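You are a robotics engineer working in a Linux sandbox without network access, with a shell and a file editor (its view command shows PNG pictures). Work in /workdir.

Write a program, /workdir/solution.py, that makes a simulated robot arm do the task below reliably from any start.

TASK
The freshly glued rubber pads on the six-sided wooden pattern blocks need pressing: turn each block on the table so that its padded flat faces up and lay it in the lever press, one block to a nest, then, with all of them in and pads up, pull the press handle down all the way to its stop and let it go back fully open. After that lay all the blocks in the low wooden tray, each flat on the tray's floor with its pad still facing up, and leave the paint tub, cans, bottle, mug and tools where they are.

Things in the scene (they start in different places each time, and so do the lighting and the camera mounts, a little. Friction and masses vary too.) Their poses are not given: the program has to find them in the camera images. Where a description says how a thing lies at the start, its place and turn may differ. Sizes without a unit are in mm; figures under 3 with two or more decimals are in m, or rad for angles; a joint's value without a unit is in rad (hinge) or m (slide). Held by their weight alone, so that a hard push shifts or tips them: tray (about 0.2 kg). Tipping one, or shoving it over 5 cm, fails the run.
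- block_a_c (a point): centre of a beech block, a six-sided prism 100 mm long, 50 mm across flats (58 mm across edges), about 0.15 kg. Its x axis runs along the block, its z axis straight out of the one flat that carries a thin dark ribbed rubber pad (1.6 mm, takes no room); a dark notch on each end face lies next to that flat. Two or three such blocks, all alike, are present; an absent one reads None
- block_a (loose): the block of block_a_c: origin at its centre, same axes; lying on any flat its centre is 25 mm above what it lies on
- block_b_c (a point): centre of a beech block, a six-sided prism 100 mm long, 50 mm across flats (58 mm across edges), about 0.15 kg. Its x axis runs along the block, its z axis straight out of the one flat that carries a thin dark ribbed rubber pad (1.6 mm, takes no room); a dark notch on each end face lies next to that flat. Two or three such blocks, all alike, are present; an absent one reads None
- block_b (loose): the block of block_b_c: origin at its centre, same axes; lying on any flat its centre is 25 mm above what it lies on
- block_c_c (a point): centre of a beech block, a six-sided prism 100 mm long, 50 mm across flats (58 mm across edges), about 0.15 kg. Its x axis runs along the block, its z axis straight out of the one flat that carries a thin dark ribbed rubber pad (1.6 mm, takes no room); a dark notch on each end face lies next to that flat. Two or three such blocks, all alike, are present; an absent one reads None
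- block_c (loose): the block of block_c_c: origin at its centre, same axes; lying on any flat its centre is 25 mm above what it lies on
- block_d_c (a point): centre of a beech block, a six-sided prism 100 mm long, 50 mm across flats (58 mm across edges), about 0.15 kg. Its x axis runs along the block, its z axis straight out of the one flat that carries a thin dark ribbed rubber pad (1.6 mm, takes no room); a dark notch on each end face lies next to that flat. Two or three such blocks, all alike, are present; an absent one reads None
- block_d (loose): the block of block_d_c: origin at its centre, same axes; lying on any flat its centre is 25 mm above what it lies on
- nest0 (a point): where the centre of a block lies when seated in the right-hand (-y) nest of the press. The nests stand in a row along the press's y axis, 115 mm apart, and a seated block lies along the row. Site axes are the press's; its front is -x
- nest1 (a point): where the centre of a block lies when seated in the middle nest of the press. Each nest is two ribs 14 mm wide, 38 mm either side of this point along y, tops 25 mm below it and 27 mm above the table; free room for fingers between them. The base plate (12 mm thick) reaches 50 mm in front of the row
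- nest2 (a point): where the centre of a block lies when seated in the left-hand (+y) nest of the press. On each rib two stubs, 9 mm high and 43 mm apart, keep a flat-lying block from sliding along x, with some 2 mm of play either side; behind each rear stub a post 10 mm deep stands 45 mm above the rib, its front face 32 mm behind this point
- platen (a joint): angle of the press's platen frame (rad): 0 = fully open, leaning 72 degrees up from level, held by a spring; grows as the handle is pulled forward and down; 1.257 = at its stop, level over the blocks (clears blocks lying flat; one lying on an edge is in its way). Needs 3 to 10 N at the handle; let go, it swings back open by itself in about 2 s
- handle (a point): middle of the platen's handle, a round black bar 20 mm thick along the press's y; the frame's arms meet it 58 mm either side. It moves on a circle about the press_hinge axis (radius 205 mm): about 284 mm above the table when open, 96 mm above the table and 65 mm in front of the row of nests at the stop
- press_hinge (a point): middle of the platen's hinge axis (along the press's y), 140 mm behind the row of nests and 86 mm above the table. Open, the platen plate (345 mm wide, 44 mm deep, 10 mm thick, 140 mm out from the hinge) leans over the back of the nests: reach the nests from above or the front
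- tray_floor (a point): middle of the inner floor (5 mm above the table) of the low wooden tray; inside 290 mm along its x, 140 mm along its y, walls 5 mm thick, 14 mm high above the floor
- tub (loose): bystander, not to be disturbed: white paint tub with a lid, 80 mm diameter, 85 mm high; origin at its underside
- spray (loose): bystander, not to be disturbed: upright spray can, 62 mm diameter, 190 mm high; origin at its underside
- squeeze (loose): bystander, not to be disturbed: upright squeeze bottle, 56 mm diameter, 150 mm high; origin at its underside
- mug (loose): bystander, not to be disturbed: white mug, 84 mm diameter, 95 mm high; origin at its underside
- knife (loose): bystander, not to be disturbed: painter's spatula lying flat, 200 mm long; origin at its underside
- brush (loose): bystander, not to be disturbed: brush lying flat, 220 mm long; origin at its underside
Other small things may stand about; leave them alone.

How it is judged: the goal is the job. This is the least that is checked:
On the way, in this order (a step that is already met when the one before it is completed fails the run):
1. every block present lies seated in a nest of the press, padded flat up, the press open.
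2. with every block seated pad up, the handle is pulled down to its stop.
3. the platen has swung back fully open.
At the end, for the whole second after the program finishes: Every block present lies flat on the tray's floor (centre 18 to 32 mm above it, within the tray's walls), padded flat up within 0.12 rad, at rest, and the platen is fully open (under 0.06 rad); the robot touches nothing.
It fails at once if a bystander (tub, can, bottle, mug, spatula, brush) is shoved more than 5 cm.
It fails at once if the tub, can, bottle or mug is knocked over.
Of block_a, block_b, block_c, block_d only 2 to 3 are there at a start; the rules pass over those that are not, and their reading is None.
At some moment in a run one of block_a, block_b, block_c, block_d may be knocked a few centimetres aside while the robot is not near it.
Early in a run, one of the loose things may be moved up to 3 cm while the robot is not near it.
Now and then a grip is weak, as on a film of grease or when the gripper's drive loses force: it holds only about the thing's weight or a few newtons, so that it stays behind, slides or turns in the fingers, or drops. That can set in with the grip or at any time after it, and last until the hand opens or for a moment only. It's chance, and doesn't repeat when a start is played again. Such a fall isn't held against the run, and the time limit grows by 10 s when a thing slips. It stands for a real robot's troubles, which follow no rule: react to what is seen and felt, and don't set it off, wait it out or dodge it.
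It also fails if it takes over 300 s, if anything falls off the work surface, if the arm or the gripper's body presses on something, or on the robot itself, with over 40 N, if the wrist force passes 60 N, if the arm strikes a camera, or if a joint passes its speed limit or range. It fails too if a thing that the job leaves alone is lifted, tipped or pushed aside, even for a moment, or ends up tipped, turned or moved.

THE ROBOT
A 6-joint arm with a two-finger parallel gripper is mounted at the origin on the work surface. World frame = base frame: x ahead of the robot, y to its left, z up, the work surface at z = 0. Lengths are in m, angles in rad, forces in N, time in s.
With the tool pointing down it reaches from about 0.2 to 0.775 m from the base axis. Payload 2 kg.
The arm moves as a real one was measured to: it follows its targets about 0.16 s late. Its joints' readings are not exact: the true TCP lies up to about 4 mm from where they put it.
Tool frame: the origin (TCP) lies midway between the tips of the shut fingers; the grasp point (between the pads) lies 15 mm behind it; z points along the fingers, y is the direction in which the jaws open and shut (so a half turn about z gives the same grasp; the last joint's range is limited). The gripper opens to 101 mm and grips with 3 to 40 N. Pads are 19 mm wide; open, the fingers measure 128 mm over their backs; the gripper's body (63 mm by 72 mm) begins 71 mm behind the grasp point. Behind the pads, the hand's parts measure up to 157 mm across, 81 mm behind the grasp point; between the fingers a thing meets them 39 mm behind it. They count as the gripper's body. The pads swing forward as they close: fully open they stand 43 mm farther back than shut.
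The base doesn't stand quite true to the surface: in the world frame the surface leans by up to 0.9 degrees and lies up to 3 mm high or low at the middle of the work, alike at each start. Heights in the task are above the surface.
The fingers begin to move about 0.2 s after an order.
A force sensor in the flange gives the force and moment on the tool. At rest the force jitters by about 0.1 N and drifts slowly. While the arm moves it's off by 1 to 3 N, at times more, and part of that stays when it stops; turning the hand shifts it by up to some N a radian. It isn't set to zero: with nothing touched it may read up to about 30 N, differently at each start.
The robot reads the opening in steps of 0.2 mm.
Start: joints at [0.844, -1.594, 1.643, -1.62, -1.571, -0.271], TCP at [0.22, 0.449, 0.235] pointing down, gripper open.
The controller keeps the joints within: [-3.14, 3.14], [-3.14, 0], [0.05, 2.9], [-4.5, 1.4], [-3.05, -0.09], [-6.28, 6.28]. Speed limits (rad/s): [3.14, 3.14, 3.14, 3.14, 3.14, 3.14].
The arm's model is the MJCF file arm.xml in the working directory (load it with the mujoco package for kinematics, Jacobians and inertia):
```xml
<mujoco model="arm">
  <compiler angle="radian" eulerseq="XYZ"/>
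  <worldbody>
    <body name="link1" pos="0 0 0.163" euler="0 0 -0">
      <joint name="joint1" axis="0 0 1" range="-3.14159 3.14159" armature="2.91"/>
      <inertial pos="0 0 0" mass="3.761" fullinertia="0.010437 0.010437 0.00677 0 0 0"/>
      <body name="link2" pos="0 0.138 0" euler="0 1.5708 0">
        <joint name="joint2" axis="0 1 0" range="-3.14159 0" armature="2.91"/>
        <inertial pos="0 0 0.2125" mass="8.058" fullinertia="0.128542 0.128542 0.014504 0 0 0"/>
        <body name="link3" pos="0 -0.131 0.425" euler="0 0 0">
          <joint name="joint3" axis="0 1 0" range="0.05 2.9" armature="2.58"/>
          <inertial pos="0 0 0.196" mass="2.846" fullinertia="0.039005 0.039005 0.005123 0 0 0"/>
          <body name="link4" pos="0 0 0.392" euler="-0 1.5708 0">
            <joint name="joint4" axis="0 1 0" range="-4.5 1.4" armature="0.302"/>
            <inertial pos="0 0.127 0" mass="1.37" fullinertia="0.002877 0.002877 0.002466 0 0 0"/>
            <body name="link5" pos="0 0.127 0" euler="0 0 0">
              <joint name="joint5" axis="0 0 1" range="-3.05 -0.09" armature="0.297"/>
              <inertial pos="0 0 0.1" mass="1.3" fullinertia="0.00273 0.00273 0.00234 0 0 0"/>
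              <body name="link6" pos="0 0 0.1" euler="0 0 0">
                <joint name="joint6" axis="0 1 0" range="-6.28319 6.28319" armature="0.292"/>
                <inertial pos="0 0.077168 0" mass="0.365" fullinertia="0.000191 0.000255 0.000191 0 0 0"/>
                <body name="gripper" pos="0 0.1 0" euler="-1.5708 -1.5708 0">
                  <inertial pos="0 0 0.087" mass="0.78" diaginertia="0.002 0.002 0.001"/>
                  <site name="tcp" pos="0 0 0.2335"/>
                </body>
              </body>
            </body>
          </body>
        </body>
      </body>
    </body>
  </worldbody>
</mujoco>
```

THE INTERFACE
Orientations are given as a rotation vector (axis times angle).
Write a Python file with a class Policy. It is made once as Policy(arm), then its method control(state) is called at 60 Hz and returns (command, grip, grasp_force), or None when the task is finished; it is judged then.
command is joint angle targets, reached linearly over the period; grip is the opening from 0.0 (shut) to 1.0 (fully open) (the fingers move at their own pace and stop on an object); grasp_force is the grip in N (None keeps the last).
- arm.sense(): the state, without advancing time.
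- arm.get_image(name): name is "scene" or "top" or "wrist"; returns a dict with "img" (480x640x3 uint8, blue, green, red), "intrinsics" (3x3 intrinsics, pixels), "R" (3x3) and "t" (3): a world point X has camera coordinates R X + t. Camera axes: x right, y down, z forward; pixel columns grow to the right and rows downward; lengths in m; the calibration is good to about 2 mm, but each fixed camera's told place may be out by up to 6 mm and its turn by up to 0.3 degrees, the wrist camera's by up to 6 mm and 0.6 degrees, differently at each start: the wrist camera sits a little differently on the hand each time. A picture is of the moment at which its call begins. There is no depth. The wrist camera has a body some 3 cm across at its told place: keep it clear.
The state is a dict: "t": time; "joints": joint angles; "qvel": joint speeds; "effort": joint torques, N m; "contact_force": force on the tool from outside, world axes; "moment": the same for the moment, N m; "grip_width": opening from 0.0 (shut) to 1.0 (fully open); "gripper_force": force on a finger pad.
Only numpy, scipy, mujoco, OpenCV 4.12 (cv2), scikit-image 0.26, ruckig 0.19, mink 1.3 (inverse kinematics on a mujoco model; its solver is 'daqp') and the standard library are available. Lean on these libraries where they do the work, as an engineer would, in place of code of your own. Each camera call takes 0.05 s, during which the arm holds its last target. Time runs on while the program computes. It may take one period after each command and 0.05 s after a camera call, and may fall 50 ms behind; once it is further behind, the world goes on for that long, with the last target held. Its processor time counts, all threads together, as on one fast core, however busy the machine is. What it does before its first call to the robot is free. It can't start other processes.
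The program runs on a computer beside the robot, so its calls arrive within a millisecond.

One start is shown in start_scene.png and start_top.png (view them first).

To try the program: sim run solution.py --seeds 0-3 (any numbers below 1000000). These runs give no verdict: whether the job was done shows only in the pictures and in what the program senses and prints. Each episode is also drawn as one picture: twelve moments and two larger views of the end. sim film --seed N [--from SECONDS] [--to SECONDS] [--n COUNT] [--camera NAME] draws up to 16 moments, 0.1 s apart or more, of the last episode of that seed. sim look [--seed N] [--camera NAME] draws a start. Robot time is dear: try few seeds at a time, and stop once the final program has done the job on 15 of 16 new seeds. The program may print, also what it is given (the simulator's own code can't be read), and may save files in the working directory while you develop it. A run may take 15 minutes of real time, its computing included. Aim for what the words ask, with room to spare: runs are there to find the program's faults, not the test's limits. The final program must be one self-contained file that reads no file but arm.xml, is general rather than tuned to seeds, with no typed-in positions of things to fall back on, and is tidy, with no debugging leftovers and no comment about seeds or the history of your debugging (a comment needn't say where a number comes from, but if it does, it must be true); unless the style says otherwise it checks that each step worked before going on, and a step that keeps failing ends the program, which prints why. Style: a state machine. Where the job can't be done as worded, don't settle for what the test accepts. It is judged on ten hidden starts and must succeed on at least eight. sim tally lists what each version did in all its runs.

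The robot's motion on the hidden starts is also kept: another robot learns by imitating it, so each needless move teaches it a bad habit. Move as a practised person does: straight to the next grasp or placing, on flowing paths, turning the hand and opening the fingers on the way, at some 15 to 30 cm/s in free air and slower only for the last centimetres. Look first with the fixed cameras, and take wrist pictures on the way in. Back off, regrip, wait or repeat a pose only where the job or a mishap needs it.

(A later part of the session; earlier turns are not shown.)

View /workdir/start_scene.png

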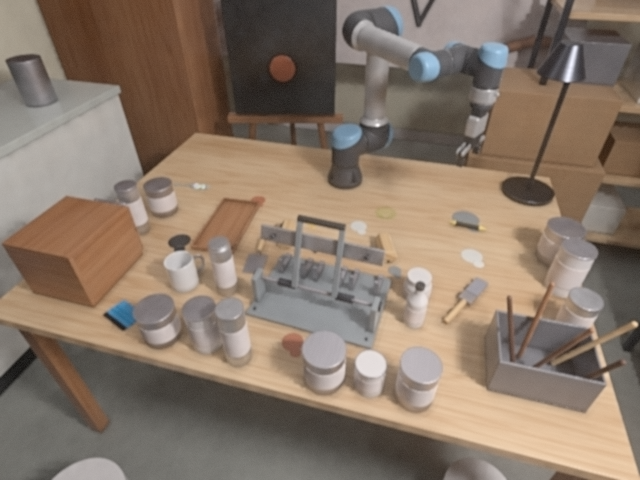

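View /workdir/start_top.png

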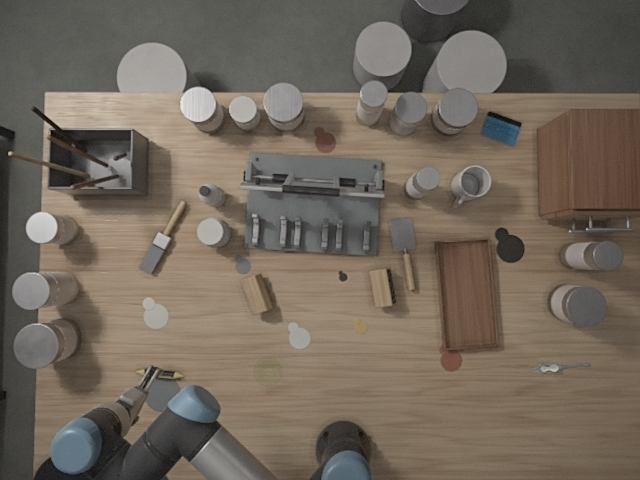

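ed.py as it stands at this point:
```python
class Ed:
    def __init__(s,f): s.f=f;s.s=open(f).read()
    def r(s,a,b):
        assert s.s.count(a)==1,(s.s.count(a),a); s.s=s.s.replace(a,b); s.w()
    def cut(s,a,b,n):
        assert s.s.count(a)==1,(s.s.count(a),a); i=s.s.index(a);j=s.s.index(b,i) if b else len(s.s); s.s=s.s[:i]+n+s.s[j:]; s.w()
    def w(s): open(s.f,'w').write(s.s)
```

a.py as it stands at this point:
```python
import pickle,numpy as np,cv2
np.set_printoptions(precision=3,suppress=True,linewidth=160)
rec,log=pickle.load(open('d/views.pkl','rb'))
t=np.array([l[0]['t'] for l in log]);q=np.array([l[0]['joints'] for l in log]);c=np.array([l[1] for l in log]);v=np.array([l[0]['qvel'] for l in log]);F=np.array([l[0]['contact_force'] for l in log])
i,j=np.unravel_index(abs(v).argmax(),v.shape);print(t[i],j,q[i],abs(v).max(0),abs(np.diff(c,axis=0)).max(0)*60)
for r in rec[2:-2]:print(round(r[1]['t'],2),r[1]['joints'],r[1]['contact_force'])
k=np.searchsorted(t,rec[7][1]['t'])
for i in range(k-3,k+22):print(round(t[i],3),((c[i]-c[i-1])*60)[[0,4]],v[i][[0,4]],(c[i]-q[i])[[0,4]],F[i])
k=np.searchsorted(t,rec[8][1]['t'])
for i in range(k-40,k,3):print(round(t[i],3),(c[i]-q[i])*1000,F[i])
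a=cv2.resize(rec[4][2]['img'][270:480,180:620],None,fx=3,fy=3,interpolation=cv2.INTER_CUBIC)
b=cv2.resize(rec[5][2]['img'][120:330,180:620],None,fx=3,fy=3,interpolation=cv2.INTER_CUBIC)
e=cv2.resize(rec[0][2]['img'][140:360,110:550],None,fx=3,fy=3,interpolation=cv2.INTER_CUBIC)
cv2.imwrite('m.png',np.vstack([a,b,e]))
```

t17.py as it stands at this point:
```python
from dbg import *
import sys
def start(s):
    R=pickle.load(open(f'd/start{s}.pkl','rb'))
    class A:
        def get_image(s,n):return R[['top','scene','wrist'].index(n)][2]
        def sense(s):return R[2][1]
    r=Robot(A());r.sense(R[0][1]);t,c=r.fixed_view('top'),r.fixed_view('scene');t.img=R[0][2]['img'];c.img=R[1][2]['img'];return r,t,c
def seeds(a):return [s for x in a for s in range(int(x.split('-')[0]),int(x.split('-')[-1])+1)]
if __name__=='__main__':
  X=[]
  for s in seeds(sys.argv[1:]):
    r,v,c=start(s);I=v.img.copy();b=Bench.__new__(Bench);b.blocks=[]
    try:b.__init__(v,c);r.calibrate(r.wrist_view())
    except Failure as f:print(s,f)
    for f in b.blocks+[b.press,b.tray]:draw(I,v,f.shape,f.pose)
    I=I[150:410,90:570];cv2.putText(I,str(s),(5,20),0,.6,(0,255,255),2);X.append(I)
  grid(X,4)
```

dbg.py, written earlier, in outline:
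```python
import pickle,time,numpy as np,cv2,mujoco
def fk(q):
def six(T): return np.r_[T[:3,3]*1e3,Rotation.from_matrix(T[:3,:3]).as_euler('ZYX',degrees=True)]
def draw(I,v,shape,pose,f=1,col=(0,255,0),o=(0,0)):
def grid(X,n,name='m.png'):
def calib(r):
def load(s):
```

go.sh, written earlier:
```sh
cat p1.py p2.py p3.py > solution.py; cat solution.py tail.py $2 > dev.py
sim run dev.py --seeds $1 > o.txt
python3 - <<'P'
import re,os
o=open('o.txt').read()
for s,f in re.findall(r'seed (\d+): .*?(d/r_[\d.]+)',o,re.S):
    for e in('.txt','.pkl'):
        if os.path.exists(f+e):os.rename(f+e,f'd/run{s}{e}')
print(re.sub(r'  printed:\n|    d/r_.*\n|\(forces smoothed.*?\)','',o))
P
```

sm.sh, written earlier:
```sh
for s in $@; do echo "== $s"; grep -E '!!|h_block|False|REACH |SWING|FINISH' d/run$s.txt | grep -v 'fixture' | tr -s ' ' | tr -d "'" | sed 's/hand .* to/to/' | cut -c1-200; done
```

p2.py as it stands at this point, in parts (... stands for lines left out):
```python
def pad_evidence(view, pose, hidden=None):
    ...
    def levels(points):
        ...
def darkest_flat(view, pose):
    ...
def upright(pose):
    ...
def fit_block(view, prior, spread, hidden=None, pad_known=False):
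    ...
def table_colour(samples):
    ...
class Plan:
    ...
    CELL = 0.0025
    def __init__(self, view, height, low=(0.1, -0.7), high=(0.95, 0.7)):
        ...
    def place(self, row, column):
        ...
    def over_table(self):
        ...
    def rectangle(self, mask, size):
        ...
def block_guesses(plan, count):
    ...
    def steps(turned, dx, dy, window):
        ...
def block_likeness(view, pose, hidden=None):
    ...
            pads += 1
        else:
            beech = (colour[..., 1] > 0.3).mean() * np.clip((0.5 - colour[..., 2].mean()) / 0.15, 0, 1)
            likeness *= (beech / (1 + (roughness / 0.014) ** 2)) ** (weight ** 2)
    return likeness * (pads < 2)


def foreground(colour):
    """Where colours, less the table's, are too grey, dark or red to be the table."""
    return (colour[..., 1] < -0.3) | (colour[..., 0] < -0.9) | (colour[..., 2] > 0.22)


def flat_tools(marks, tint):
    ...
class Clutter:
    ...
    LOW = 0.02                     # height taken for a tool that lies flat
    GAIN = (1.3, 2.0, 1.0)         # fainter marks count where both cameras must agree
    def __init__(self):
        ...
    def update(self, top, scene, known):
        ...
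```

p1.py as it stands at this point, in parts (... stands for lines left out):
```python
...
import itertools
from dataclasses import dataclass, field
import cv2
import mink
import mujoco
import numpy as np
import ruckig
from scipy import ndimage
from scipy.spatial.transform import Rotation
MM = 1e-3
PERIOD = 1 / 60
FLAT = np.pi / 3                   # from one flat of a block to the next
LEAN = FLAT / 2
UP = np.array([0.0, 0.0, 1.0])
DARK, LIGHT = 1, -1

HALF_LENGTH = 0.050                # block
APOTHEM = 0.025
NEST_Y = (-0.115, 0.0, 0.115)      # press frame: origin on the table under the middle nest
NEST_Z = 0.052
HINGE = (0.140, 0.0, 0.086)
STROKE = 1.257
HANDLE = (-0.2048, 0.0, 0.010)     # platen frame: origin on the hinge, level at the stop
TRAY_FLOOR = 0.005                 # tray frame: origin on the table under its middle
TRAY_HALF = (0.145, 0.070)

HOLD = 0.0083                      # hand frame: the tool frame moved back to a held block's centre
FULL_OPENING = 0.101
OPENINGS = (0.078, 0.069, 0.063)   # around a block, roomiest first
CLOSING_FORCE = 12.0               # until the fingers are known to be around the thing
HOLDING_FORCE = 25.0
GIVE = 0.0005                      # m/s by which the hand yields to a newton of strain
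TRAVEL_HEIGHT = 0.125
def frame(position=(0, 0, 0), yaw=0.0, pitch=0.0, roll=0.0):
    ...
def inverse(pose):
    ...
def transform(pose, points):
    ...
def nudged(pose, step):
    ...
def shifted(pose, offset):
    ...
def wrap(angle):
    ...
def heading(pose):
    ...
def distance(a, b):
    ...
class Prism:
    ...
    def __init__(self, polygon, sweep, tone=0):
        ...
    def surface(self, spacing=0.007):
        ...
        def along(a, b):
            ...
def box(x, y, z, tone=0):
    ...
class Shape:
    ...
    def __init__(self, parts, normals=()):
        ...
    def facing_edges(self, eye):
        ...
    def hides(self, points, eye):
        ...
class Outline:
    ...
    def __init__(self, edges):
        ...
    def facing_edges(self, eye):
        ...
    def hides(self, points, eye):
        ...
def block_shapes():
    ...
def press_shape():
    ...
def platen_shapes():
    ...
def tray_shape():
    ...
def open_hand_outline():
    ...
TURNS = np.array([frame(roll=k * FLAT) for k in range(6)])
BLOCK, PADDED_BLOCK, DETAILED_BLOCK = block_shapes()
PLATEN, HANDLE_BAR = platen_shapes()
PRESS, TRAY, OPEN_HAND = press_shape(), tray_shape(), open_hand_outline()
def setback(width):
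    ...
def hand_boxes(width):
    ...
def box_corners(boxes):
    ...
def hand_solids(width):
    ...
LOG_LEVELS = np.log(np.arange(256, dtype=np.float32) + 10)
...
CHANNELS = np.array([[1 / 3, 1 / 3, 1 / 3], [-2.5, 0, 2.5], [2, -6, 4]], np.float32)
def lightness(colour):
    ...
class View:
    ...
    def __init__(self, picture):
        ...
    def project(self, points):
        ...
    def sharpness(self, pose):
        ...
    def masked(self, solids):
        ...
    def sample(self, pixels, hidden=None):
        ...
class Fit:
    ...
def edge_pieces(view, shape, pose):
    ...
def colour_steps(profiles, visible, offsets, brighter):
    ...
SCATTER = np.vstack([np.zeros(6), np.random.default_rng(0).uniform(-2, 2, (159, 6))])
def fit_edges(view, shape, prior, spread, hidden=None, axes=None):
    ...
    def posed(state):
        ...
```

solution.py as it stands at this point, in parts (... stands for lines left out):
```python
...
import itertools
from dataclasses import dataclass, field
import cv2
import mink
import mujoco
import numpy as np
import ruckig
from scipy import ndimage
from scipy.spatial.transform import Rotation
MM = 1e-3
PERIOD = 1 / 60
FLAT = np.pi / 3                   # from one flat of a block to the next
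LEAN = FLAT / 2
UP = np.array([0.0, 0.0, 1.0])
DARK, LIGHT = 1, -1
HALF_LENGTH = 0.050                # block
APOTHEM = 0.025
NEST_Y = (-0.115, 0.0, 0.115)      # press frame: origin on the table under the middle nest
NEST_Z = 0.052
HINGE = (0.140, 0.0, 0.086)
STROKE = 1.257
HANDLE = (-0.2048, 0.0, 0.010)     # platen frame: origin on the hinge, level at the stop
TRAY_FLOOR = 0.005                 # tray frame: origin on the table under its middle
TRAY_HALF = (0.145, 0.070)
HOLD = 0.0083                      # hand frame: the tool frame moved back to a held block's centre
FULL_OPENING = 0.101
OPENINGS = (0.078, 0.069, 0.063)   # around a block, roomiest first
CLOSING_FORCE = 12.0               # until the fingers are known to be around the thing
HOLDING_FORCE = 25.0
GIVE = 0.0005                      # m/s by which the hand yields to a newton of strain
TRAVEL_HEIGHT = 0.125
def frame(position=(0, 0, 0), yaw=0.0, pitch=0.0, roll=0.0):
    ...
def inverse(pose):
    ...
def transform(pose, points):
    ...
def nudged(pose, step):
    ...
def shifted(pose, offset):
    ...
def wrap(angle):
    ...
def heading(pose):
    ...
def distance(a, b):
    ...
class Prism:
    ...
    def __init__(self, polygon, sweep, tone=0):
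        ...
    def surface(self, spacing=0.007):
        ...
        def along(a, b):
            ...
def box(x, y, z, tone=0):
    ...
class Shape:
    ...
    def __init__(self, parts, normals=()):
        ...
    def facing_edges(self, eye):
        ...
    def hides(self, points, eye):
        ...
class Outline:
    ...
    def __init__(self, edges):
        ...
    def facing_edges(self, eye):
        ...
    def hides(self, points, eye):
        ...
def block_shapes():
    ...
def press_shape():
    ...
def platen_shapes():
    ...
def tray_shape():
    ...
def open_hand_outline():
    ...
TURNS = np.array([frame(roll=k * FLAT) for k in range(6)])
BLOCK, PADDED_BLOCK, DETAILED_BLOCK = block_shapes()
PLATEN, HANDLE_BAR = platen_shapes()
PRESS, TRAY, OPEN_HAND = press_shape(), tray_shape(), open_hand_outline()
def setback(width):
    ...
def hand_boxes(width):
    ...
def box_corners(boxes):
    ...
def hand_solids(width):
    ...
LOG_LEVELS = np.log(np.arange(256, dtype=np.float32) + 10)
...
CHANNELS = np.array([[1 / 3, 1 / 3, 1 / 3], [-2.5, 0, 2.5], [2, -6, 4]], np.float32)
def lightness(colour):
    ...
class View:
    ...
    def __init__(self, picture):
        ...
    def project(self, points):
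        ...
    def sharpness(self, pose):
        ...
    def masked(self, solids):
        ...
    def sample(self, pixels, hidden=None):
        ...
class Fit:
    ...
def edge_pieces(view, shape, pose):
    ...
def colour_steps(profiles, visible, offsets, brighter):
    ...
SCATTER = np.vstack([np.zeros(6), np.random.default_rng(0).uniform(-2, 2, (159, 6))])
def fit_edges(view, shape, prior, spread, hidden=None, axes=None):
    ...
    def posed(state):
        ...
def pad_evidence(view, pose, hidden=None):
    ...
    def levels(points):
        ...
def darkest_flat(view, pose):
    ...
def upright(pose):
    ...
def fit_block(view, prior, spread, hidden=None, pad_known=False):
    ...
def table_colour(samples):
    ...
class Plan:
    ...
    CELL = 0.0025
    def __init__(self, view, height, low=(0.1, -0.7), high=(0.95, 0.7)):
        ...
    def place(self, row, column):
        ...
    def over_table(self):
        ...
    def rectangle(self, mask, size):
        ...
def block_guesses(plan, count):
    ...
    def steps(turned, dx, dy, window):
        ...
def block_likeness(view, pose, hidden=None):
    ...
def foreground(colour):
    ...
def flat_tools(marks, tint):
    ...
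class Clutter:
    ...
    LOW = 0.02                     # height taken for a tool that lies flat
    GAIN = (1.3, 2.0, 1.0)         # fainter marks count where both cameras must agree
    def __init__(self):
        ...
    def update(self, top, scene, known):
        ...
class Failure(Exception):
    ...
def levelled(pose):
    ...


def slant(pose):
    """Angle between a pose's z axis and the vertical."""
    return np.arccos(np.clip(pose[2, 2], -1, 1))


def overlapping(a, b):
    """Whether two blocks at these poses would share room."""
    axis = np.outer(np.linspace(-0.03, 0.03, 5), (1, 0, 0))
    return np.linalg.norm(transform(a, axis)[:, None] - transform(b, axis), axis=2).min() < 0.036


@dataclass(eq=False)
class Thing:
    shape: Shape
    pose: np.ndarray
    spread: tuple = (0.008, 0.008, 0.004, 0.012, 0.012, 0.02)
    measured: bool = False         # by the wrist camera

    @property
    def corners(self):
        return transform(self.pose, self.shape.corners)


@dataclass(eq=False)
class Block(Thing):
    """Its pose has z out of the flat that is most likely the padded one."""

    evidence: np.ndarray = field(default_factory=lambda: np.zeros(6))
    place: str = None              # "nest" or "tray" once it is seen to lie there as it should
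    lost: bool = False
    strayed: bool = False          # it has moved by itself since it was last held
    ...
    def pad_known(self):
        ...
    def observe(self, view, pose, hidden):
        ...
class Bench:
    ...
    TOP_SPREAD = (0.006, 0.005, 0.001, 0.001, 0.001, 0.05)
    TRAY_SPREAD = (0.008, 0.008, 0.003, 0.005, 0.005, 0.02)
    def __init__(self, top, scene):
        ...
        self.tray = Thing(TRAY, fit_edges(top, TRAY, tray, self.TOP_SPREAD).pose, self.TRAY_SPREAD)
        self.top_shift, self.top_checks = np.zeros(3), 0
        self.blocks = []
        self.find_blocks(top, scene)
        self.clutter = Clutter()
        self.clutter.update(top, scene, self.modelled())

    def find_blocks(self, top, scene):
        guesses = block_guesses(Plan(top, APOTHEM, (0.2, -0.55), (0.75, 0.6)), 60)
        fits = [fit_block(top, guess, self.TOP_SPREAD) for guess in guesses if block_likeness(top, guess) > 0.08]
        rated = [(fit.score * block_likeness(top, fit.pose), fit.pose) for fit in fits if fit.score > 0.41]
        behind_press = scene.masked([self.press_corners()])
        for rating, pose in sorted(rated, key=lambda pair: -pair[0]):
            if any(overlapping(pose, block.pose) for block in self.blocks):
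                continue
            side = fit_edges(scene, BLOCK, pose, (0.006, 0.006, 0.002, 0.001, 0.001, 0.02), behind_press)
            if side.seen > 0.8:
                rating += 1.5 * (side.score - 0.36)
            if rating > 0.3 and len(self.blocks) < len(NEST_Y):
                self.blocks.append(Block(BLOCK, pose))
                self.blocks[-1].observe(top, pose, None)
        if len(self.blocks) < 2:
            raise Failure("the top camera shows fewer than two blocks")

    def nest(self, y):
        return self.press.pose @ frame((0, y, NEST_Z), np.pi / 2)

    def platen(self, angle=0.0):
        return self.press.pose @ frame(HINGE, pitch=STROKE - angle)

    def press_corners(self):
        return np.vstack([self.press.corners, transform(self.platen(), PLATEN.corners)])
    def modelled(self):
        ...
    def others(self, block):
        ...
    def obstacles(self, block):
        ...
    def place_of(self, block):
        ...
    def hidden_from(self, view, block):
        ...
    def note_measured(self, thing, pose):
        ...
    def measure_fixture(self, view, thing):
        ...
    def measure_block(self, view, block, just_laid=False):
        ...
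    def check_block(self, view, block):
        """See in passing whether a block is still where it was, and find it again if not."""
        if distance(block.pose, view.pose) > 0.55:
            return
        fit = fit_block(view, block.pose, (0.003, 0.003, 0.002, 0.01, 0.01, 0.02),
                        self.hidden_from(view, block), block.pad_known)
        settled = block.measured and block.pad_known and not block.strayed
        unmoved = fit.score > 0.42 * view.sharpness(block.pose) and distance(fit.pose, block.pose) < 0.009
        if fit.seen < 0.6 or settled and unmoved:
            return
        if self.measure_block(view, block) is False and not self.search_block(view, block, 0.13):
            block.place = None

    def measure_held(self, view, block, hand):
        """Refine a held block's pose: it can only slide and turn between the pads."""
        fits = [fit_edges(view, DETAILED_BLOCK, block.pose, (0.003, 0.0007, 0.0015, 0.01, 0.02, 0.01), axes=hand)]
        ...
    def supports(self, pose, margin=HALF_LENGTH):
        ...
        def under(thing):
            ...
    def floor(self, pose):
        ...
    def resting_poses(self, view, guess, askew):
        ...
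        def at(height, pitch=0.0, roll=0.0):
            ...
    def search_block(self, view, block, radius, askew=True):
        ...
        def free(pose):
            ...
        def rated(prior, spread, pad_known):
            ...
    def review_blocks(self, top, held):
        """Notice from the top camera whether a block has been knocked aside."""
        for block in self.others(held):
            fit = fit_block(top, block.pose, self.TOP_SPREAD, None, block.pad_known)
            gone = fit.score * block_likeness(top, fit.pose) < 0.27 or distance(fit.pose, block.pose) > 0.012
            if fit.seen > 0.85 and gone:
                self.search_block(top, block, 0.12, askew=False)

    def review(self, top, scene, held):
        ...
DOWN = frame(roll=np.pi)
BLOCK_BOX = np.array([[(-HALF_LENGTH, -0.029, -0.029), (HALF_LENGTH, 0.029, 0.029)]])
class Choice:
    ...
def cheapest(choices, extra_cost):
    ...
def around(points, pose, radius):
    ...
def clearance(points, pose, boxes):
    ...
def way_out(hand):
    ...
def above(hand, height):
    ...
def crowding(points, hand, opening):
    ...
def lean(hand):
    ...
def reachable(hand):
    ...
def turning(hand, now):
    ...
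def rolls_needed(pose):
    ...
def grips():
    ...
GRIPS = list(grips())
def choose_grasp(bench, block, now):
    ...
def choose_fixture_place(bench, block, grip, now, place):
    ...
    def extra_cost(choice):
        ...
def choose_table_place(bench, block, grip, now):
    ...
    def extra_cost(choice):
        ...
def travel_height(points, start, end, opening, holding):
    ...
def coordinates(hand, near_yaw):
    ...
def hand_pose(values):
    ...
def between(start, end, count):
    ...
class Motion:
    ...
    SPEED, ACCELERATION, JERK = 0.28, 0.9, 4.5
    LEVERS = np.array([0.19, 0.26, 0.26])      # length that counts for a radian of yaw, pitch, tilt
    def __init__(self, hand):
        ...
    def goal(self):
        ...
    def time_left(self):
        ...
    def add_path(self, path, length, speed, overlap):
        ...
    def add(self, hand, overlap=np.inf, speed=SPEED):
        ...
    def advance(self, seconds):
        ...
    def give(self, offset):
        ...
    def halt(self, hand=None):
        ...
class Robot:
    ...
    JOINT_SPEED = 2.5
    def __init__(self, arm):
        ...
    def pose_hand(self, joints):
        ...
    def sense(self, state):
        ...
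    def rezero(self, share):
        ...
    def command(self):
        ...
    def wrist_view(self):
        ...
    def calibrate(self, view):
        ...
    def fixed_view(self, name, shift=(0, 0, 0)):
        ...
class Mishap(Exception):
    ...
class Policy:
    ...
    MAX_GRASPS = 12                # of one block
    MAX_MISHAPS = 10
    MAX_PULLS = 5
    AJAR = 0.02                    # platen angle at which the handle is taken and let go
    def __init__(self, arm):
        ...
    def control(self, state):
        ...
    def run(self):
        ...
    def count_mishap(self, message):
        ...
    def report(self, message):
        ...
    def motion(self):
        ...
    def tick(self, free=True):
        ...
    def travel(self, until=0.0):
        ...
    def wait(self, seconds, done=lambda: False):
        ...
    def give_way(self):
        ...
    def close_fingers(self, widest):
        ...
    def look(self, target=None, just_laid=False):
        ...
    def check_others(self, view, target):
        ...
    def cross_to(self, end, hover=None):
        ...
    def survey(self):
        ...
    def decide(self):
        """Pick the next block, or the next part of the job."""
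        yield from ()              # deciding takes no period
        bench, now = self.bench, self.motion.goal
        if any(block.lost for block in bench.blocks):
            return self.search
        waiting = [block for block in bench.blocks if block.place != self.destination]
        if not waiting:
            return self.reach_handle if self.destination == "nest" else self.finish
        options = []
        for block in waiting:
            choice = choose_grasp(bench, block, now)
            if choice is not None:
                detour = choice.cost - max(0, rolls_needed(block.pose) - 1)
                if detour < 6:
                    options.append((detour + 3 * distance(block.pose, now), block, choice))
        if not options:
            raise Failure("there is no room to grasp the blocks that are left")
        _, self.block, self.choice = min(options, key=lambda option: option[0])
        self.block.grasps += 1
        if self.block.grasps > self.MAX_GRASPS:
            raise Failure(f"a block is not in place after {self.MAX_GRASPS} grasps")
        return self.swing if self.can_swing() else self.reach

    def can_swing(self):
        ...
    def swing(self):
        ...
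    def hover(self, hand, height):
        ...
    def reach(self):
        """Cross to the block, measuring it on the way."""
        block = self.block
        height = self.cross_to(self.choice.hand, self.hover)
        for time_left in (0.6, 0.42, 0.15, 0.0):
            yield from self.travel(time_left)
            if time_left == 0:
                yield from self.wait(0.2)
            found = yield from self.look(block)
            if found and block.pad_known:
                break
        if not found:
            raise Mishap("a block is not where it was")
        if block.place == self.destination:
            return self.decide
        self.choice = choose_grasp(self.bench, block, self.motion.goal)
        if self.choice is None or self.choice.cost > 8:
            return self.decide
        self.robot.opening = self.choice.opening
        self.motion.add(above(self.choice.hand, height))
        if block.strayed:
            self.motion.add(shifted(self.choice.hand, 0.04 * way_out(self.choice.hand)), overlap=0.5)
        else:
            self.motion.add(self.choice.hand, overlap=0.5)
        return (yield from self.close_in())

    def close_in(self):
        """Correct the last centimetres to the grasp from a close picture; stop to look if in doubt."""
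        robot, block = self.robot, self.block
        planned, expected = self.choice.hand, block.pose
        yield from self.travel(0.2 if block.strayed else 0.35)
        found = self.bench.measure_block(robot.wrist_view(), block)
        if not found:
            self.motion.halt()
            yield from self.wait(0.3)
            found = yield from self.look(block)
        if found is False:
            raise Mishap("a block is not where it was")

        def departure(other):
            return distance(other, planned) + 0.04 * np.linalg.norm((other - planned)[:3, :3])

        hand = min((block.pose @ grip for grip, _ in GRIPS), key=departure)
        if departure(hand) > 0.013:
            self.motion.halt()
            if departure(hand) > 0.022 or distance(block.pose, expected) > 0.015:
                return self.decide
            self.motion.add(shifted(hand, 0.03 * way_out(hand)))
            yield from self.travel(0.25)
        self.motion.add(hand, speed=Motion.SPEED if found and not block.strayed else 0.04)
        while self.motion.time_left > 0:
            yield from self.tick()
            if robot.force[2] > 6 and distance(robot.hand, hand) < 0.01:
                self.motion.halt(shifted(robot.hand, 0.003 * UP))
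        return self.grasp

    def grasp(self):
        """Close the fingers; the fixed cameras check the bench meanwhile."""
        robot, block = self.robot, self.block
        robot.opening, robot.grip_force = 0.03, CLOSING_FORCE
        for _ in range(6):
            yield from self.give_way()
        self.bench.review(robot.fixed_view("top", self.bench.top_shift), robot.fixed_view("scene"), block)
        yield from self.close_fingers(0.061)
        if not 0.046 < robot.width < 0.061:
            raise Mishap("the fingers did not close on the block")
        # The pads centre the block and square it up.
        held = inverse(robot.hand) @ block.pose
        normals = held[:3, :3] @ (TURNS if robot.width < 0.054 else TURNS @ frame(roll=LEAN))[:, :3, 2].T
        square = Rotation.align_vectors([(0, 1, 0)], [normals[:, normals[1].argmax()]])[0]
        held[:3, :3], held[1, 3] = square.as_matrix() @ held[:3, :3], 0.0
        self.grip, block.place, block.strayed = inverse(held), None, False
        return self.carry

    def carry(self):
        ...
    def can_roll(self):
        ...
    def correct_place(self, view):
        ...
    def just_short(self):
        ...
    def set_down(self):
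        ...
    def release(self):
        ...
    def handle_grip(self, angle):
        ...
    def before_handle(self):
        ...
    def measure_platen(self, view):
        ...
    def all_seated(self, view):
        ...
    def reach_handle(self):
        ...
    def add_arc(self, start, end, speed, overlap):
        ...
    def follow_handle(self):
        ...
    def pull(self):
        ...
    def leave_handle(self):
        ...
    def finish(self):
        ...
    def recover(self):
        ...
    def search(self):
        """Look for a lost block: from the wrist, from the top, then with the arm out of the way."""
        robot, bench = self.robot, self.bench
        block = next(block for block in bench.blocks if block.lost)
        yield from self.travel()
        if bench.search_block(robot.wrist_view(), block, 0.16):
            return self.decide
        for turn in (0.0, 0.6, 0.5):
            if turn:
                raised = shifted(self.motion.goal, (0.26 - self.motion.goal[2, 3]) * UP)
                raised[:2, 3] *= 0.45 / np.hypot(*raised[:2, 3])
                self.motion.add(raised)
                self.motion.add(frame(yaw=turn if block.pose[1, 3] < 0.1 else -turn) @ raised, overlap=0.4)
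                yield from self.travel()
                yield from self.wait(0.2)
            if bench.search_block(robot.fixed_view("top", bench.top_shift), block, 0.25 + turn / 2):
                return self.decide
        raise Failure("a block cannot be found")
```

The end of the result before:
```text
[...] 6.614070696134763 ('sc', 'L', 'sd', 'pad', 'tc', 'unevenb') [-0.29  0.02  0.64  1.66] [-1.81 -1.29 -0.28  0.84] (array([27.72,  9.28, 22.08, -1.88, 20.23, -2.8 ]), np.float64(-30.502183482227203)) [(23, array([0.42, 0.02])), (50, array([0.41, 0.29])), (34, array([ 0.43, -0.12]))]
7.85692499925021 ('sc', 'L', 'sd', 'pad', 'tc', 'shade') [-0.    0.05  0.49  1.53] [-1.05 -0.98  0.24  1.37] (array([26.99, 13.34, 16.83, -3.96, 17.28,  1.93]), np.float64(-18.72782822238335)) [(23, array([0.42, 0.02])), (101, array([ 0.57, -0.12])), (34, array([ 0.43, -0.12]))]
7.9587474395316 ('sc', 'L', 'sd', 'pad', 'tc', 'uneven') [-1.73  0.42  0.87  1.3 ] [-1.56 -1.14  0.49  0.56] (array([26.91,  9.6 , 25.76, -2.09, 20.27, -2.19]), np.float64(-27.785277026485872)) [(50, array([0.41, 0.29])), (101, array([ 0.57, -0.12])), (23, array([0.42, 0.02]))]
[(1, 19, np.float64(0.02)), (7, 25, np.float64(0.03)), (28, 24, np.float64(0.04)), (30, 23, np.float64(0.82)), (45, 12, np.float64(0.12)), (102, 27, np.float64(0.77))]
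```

```bash
cd /workdir && cat > e9.py <<'E'
from ed import Ed
e=Ed('p2.py')
e.r('''def foreground(colour):''','''def block_odds(top, fit):
    """Log odds that a fit to the top picture is a block lying on the table.

    Besides its edges and likeness, a block is a little redder than the table around it and even
    along its length.  The weights come from a logistic regression on labelled pictures.
    """
    x, y = np.meshgrid(np.linspace(-0.07, 0.07, 57), np.linspace(-0.05, 0.05, 41), indexing="ij")
    z = np.clip(2 * APOTHEM - np.abs(y) * np.tan(FLAT), 0, APOTHEM)
    colour = top.sample(top.project(transform(upright(fit.pose), np.dstack([x, y, z]))))[0]
    colour -= table_colour(colour[(np.abs(x) > 0.058) | (np.abs(y) > 0.037)])
    inside = np.abs(x) < 0.044
    tint = np.percentile(cv2.blur(colour @ (0, 0.6, 1), (5, 9))[inside & (np.abs(y) < 0.012)], 20)
    streaks = colour[inside[:, 0]][:, np.abs(y[0]) < 0.026, 0].std(0)
    uneven = np.sort(streaks)[:2 * len(streaks) // 3].mean()
    return (24 * fit.score + 8 * block_likeness(top, fit.pose) + 23 * np.clip(tint, -0.1, 0.15)
            - 3.4 * np.log(max(uneven, 0.008)) - 30.5)


def foreground(colour):''')
e=Ed('p3.py')
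e.r('''def overlapping(a, b):
    """Whether two blocks at these poses would share room."""''','''def overlapping(a, b, apart=0.036):
    """Whether the axes of two blocks at these poses come too close for both to be there."""''')
e.r(".min() < 0.036",".min() < apart")
e.cut("    def find_blocks(","    def nest(",'''    def find_blocks(self, top, scene):
        """List the two or three likeliest blocks; a doubtful one is left for the wrist camera to judge."""
        guesses = block_guesses(Plan(top, APOTHEM, (0.2, -0.55), (0.75, 0.6)), 90)
        guesses = [guess for guess in guesses if not self.supports(guess, APOTHEM)][:40]
        behind_press = scene.masked([self.press_corners()])
        rated = []
        for fit in (fit_block(top, guess, self.TOP_SPREAD) for guess in guesses):
            if fit.score > 0.3 and (odds := block_odds(top, fit)) > -8:
                side = fit_edges(scene, BLOCK, upright(fit.pose), (0.006, 0.006, 0.002, 0.001, 0.001, 0.02),
                                 behind_press)
                rated.append((odds + 24 * max(0.0, side.score - 0.3) * (side.seen > 0.8), fit.pose))
        for odds, pose in sorted(rated, key=lambda pair: -pair[0]):
            wanted = len(self.blocks) < MIN_BLOCKS or odds > -3.5 and len(self.blocks) < len(NEST_Y)
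            if wanted and not any(overlapping(pose, block.pose, 2 * APOTHEM) for block in self.blocks):
                self.blocks.append(Block(BLOCK, pose, doubtful=odds < 3))
                self.blocks[-1].observe(top, pose, None)
        if len(self.blocks) < MIN_BLOCKS:
            raise Failure("the top camera shows fewer than two blocks")

''')
e.r('''    lost: bool = False
''','''    doubtful: bool = False         # the fixed cameras may have taken something else for it
    lost: bool = False
''')
e.r('''            gone = fit.score * block_likeness(top, fit.pose) < 0.27 or distance(fit.pose, block.pose) > 0.012
            if fit.seen > 0.85 and gone:
''','''            gone = fit.score * block_likeness(top, fit.pose) < 0.27 and block_odds(top, fit) < -5
            if fit.seen > 0.85 and (gone or distance(fit.pose, block.pose) > 0.012):
''')
e.r('''        if not found:
            raise Mishap("a block is not where it was")
        if block.place''','''        if not found and block.doubtful and not block.measured and len(self.bench.blocks) > MIN_BLOCKS:
            self.report("what might have been a third block is none")
            self.bench.blocks.remove(block)
            return self.decide
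        if not found:
            raise Mishap("a block is not where it was")
        if block.place''')
e=Ed('p1.py');e.r("APOTHEM = 0.025\n","APOTHEM = 0.025\nMIN_BLOCKS = 2\n")
E
python3 e9.py; cat > t24.py <<'E'
from t17 import *
import dbg
from multiprocessing import Pool
def one(s):
    r,v,c=start(s);O=[]
    def srt(x,key=None):
        y=sorted(x,key=key)
        if y and isinstance(y[0],tuple) and getattr(y[0][1],'shape',0)==(4,4):O[:]=y
        return y
    dbg.sorted=srt;t=time.process_time();b=Bench(v,c);t=time.process_time()-t;K=[]
    for o,p in O:
        if not any(overlapping(p,q,.05) for _,q in K):K.append((o,p))
    old=[k.pose for k in b.blocks];b.review_blocks(v,None);w=r.wrist_view();f=fit_edges(w,OPEN_HAND,r.hand,[.004]*3+[.005]*3,0*w.hidden,axes=w.pose)
    return s,len(b.blocks),[round(float(o),1) for o,_ in K[:4]],round(t,2),'moved'*any(distance(a,k.pose)>.002 for a,k in zip(old,b.blocks)),round(f.score,2),[round(choose_grasp(b,k,r.hand).cost-max(0,rolls_needed(k.pose)-1),1).item() for k in b.blocks]
POS=pickle.load(open('d/f2.pkl','rb'))[0]
for x in Pool(4).map(one,seeds(sys.argv[1:])):print(*x,'' if sum(r['s']==x[0] for r in POS) in(0,x[1]) else 'WRONG')
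E
python3 t24.py 0-40 42-55 100-103
```

```text
0 2 [14.9, 10.3, -5.4, -6.7] 1.25  0.9 [0.2, 0.3] 
1 2 [15.1, 9.4, -5.4, -6.9] 1.2  0.89 [0.3, 0.3] 
2 3 [16.8, 13.5, 8.7, -5.8] 1.37  0.89 [0.3, 0.3, 0.2] 
3 2 [11.6, 9.0, -5.2, -7.8] 1.19  0.84 [0.3, 0.3] 
4 3 [16.9, 15.1, 13.9, -6.1] 1.35  0.89 [0.2, 1.0, 1.0] 
5 3 [15.2, 5.2, -2.7, -3.2] 1.17  0.87 [0.4, 0.3, 0.5] WRONG
6 3 [12.0, 10.3, 7.1, -5.8] 1.21  0.87 [0.2, 0.4, 0.2] 
7 2 [8.0, 3.7, -6.5] 1.22  0.91 [0.2, 0.2] 
8 3 [18.8, 11.6, -3.1, -6.0] 1.3  0.91 [0.3, 0.2, 0.3] WRONG
9 3 [18.9, 11.5, -2.8, -5.8] 1.27  0.88 [0.2, 1.2, 0.2] WRONG
10 3 [13.4, 9.3, 5.8] 1.43  0.92 [0.3, 0.3, 0.3] 
11 2 [16.0, 11.7, -6.6] 1.2  0.91 [0.2, 0.3] 
12 2 [14.8, 13.1, -3.8] 1.33  0.89 [0.1, 0.2] 
13 2 [10.5, 8.8, -7.6] 1.16  0.88 [0.3, 0.2] 
14 3 [10.7, 9.6, 6.8, -4.9] 1.22  0.89 [0.2, 0.3, 0.4] 
15 3 [8.3, 8.0, 6.8] 1.15  0.87 [0.2, 0.2, 0.2] 
16 3 [18.0, 7.8, 6.9, -7.7] 1.18  0.88 [0.3, 0.3, 0.2] 
17 3 [17.4, 14.7, 8.7, -3.5] 1.22  0.89 [0.2, 0.4, 0.3] 
18 3 [7.5, 4.5, 2.0, -4.9] 1.11  0.87 [0.2, 0.4, 0.3] 
19 2 [18.3, 10.9, -4.0] 1.2  0.86 [0.3, 0.3] 
20 2 [11.7, 6.7, -4.3, -6.0] 1.17  0.89 [0.3, 0.4] 
21 2 [21.1, 8.9, -7.7] 1.19  0.91 [0.3, 0.4] 
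22 3 [10.6, 10.0, 3.7, -5.7] 1.19  0.91 [0.4, 0.4, 0.3] 
23 2 [17.1, 12.1, -3.8, -5.1] 1.12  0.89 [0.3, 0.2] 
24 2 [10.0, 6.5, -6.3] 1.19  0.88 [0.3, 0.3] 
25 2 [20.4, 8.2, -6.8, -7.3] 1.19  0.92 [0.3, 0.2] 
26 2 [8.7, 5.3, -4.2] 1.17  0.91 [0.2, 0.3] 
27 3 [13.5, 9.2, 7.1, -5.7] 1.14  0.83 [0.4, 0.3, 0.3] 
28 3 [9.5, 5.3, -3.4, -6.0] 1.28  0.89 [0.3, 0.4, 0.3] WRONG
29 3 [15.3, 11.8, 10.2, -5.9] 1.24  0.92 [0.3, 0.3, 0.3] 
30 3 [13.3, 8.3, 4.2, -5.6] 1.34  0.9 [0.2, 0.3, 0.3] 
31 3 [6.2, 5.3, -1.4, -6.3] 1.17  0.88 [0.2, 0.3, 0.2] WRONG
32 2 [11.1, 5.7, -5.1, -6.0] 1.22  0.92 [0.5, 0.3] 
33 2 [9.5, 8.8, -3.7, -5.1] 1.17  0.87 [0.3, 0.3] 
34 3 [5.0, 2.3, 0.2, -6.8] 1.2  0.88 [0.3, 0.2, 0.3] 
35 2 [5.9, 5.7, -6.0, -6.8] 1.09  0.91 [0.3, 0.3] 
36 2 [10.0, 9.5, -4.6] 1.2  0.88 [0.4, 0.3] 
37 2 [12.4, 2.3, -7.8, -8.0] 1.2  0.92 [0.2, 0.3] 
38 2 [16.4, 10.4, -6.5, -6.7] 1.13  0.91 [0.3, 0.2] 
39 3 [10.5, 7.6, 5.4, -4.6] 1.06  0.9 [0.3, 0.3, 0.2] 
40 2 [6.2, 3.4] 1.21  0.83 [0.3, 0.3] 
42 3 [16.6, 13.7, -1.5, -3.4] 1.23  0.84 [0.3, 0.3, 0.2] WRONG
43 2 [13.8, 8.4, -5.3, -6.2] 1.1  0.84 [0.4, 0.3] 
44 3 [17.5, 10.0, -3.4, -7.0] 1.25  0.92 [0.2, 0.3, 0.3] WRONG
45 3 [14.1, 5.0, 4.2, -7.2] 1.21  0.87 [0.3, 0.4, 0.2] 
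46 3 [17.0, 8.7, 2.8, -7.4] 1.09  0.87 [0.3, 0.3, 0.4] 
47 2 [17.2, 5.6, -3.7, -4.3] 1.1  0.88 [0.3, 0.4] 
48 3 [12.8, 7.3, 0.6, -7.2] 1.25  0.83 [0.3, 0.4, 0.3] 
49 2 [7.1, 2.5, -7.3] 1.12  0.86 [0.2, 0.4] 
50 2 [5.6, 0.3] 1.15  0.9 [0.3, 0.3] 
51 3 [15.1, 3.4, 2.8, -6.4] 1.19  0.87 [0.2, 0.3, 0.3] 
52 2 [19.9, 15.2] 1.28  0.89 [0.2, 0.3] 
53 3 [15.6, 11.8, 6.1, -7.2] 1.18  0.85 [0.2, 0.2, 0.2] 
54 2 [12.7, 7.6] 1.16  0.9 [0.2, 0.2] 
55 3 [11.6, 7.9, 6.6, -7.4] 1.39  0.83 [0.3, 0.3, 0.3] 
100 2 [3.6, 2.1] 1.32  0.84 [0.3, 0.3] 
101 3 [10.8, 10.4, -1.9] 1.22  0.89 [0.3, 0.3, 0.8] WRONG
102 3 [12.4, 7.7, 2.1, -5.7] 1.33  0.87 [0.3, 0.2, 0.3] 
103 2 [9.8, 5.1] 1.23  0.89 [0.3, 0.3]
```

```bash
cd /workdir && cat > e10.py <<'E'
from ed import Ed
e=Ed('p3.py')
e.r("odds > -3.5","odds > -2.3");e.r("doubtful=odds < 3","doubtful=odds < 1.5")
e.r('''    def nest(self''','''    def dismiss(self, block):
        """Strike a doubtful block off the list if the others are enough; says whether it did."""
        if not block.doubtful or len(self.blocks) <= MIN_BLOCKS:
            return False
        print("what might have been a third block is none")
        self.blocks.remove(block)
        return True

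    def nest(self''')
e.r('''            block.place = None

    def measure_held''','''            block.place = None
            if not block.measured:
                self.dismiss(block)

    def measure_held''')
e.cut("        if not found and block.doubtful","            return self.decide","        if not found and not block.measured and self.bench.dismiss(block):\n")
e.r("self.grip, block.place, block.strayed = inverse(held), None, False","self.grip, block.place = inverse(held), None\n        block.strayed = block.doubtful = False")
e.r('''        raise Failure("a block cannot be found")''','''        if bench.dismiss(block):
            return self.decide
        raise Failure("a block cannot be found")''')
e.r("options.append((detour + 3 * distance(block.pose, now), block, choice))","options.append((detour + block.doubtful + 3 * distance(block.pose, now), block, choice))")
E
python3 e10.py; sh go.sh 100-102,34; sh sm.sh 100 101 102 34
```

```text
seed 100: ran (42.21 s, 0.76 s of it while the program computed)
  peaks : {'wrist_N': 33.01, 'joint_speed': 0.53}
    40.9 s: done: 2 blocks pressed and in the tray
seed 101: ran (48.68 s, 5.67 s of it while the program computed)
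  peaks : {'wrist_N': 29.99, 'joint_speed': 0.5}
    15.8 s: a block is not where it was
    what might have been a third block is none
    47.4 s: done: 2 blocks pressed and in the tray
seed 102: ran (63.32 s, 1.02 s of it while the program computed)
  peaks : {'wrist_N': 31.64, 'joint_speed': 0.71}
    9.9 s: the hand met something
    62.0 s: done: 3 blocks pressed and in the tray
seed 34: ran (56.82 s, 1.37 s of it while the program computed)
  peaks : {'wrist_N': 28.61, 'joint_speed': 0.74}
    55.5 s: done: 3 blocks pressed and in the tray
seed 34 drawn, picture: /workdir/pics/film_93_34.png
seed 100 drawn, picture: /workdir/pics/film_93_100.png
seed 101 drawn, picture: /workdir/pics/film_93_101.png
seed 102 drawn, picture: /workdir/pics/film_93_102.png
4 run

== 100
 0.94 REACH 0 to [364.2 204.4 25.1 28.8 -0. 30. ] 69.00 1.29 None
 6.92 SWING 0 to [368.5 220.8 25.2 27.9 -0.4 -30.3] 78.00 0.02 None
 12.34 REACH 1 to [408.9 103.9 23.8 -0.1 -0. -30.1] 78.00 0.38 None
 26.24 REACH 1 to [597.5 28.6 54.3 -88.1 0.2 30.3] 78.00 0.15 None
 32.29 REACH 0 to [591.8 143.5 55.9 -88. 0.4 30.4] 78.00 0.16 None
 39.86 FINISH 0 hand [ 444.3 -325.6 24.8 -91.1 -0.1 30. ] F [-1. 0.6 2.2] w75.8 sq0
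 40.91 !! done: 2 blocks pressed and in the tray
== 101
 0.97 REACH 1 to [407.6 281.3 26.1 -6.4 -0.2 30. ] 78.00 0.31 None
 6.77 REACH 0 to [ 460.4 -140.8 24.9 -12.4 -0. -30. ] 78.00 0.46 None
 12.92 REACH 2 to [ 570.7 -123.9 29.8 -88.8 3.8 -34.6] 78.00 1.16 None
 14.22 e_block #18 2 False [0.20/1.0] [ 570.7 -123.9 29.8 91.2 -3.8 124.6] d [0. 0. 0.] 0.00 None 8ms
 14.22 h_block #18 2 False [0.26/1.0, 0.14/1.0, 0.25/1.0, 0.12/1.0, 0.34/1.0, 0.16/1.0, 0.32/1.0, 0.20/1.0] [ 570.7 -123.9 29.8 91.2 -3.8 124.6] d [0. 0. 0.] 0.00 None 343ms
 14.78 e_block #19 2 False [0.31/1.0, L0.11] [ 570.7 -123.9 29.8 91.2 -3.8 124.6] d [0. 0. 0.] 0.00 None 8ms
 14.78 h_block #19 2 False [0.22/1.0, 0.13/1.0, 0.28/1.0, 0.14/1.0, 0.37/1.0, 0.23/1.0, 0.36/1.0, 0.15/1.0] [ 570.7 -123.9 29.8 91.2 -3.8 124.6] d [0. 0. 0.] 0.00 None 382ms
 15.43 e_block #20 2 False [0.25/1.0, 0.29/1.0] [ 570.7 -123.9 29.8 91.2 -3.8 124.6] d [0. 0. 0.] 0.00 None 12ms
 15.43 h_block #20 2 False [0.29/0.9, 0.12/0.9, 0.26/1.0, 0.14/1.0, 0.30/1.0, 0.18/1.0, 0.30/1.0, 0.19/1.0] [ 570.7 -123.9 29.8 91.2 -3.8 124.6] d [0. 0. 0.] 0.00 None 323ms
 15.75 !! a block is not where it was
 16.55 h_block #21 2 False [0.47/1.0, L0.42, 0.25/1.0, 0.46/1.0, L0.00, 0.22/1.0, 0.23/0.9, 0.15/0.9] [ 570.7 -123.9 29.8 91.2 -3.8 124.6] d [0. 0. 0.] 0.00 None 586ms
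 16.55 h_block #22 2 False [0.44/0.6, L0.52, 0.33/0.6, 0.44/0.6, L0.41, 0.33/0.6, 0.42/0.6, 0.34/0.6] [ 570.7 -123.9 29.8 91.2 -3.8 124.6] d [0. 0. 0.] 0.00 None 769ms
 20.05 h_block #23 2 False [0.51/1.0, L0.21, 0.31/1.0, 0.53/1.0, L0.19, 0.42/1.0, 0.35/1.0, 0.26/1.0] [ 570.7 -123.9 29.8 91.2 -3.8 124.6] d [0. 0. 0.] 0.00 None 1898ms
 23.10 h_block #24 2 False [0.48/1.0, L0.26, 0.36/1.0, 0.48/1.0, L0.28, 0.37/1.0, 0.34/1.0, 0.25/1.0] [ 570.7 -123.9 29.8 91.2 -3.8 124.6] d [0. 0. 0.] 0.00 None 1810ms
 32.42 REACH 1 to [556.6 228.5 57.3 -88.3 0.6 30.5] 78.00 0.15 None
 39.50 REACH 0 to [563. -1.3 53.4 -88.2 0.3 30.3] 78.00 0.16 None
 46.33 FINISH 0 hand [ 445.1 -359.3 25.7 -85.4 -0.4 29.7] F [-0.9 0.1 2.1] w75.6 sq0
 47.38 !! done: 2 blocks pressed and in the tray
== 102
 1.07 REACH 0 to [465.4 421.8 30.3 -4.8 -0.2 -29.9] 78.00 0.33 None
 6.82 REACH 1 to [453.5 85.7 25. 19.8 -0. 30. ] 78.00 0.49 None
 9.92 !! the hand met something
 11.58 h_block #14 1 True [0.24/0.3, 0.19/0.2, 0.52/1.0, 0.61/1.0, L0.96, 0.61/1.0, L0.96] [449.2 87.3 24.6 20.8 -0.4 60.5] d [ 0.4 -1.8 0.6] -2.00 None 92ms
 11.58 REACH 1 to [449.2 87.3 24.6 20.8 -0.4 30.5] 78.00 0.01 None
 17.35 REACH 2 to [449.7 -68. 21.8 -3.5 0.2 30. ] 78.00 1.40 None
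 23.20 SWING 2 to [448.4 -66.2 25. -3.1 0.1 30.1] 78.00 1.00 None
 27.60 SWING 2 to [448.1 -63.7 26.7 -3. 0.1 30.3] 78.00 0.00 None
 40.65 REACH 2 to [601. 88.3 55.9 88.2 -0.4 -30.3] 78.00 0.15 None
 46.80 REACH 1 to [598. -26.6 53.4 88.4 -0.3 -30.7] 78.00 0.16 None
 52.92 REACH 0 to [604.4 203.9 57.7 88.2 -0.4 -30.3] 78.00 0.16 None
 58.50 h_block #60 1 False [0.42/0.6, 0.27/0.7, 0.51/1.0, 0.58/1.0, L0.01, 0.58/1.0, L0.01, 0.36/0.8] [ 456.3 -295.9 26. 91. -0.3 -0.7] d [0. 0. 0.] -2.00 tray 87ms
 60.92 FINISH 0 hand [ 377. -297.5 25.4 90.7 0.4 -29.4] F [-0.2 0.1 2.4] w77.3 sq0
 62.02 !! done: 3 blocks pressed and in the tray
== 34
 1.02 REACH 0 to [431.7 207.3 29. -15.1 -0.4 -30. ] 78.00 1.35 None
 4.35 h_block #7 1 True [0.54/1.0, L0.52, 0.54/1.0, L0.57, 0.63/1.0, 0.67/1.0, L0.92, 0.67/1.0] [417.2 50.5 24.9 10.5 0.1 60.1] d [-12. 13.1 -0.3] -2.00 None 64ms
 7.28 SWING 0 to [427.7 204.2 27. -14.9 -0.3 -29.8] 78.00 0.01 None
 12.38 REACH 1 to [414.9 49.4 24. 10.1 -0.2 30.2] 78.00 0.45 None
 19.62 REACH 2 to [ 438.2 -112.3 25. -2.5 0. -30. ] 78.00 0.40 None
 33.75 REACH 1 to [609.7 36.6 54.7 -91.7 0.6 30.4] 78.00 0.16 None
 39.93 REACH 2 to [605.9 -78.9 53.1 -91.4 0. 30.1] 78.00 0.15 None
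 42.43 h_block #44 1 False [0.42/1.0, 0.31/1.0, 0.54/1.0, 0.56/1.0, L0.02, 0.56/1.0, L0.02, 0.39/1.0] [ 503. -310.9 26.3 88.9 -0. -0.2] d [0. 0. 0.] -2.00 tray 112ms
 46.26 REACH 0 to [612.8 150.9 56.7 -91.6 0.1 30.2] 78.00 0.16 None
 49.62 h_block #53 1 False [0.44/1.0, L0.00, 0.33/1.0, 0.40/1.0, 0.28/1.0, 0.35/1.0, 0.30/1.0, 0.44/1.0] [ 503. -310.9 26.3 88.9 -0. -0.2] d [0. 0. 0.] -2.00 tray 104ms
 49.62 h_block #53 2 False [0.34/0.6, 0.40/0.9, 0.62/1.0, 0.66/1.0, L0.03, 0.66/1.0, L0.03, 0.42/1.0] [ 413.2 -309.2 25.3 -90.9 -0.1 0.1] d [0. 0. 0.] -2.00 tray 92ms
 51.89 h_block #55 1 False [0.39/1.0, 0.32/1.0, 0.46/1.0, L0.03, 0.53/1.0, L0.02, 0.42/1.0, 0.33/1.0] [ 503. -310.9 26.3 88.9 -0. -0.2] d [0. 0. 0.] -2.00 tray 104ms
 54.42 FINISH 0 hand [ 333. -308.4 25.1 -90.9 -0.2 29.8] F [-0.2 0.2 2.6] w77.3 sq0
 55.52 !! done: 3 blocks pressed and in the tray
```

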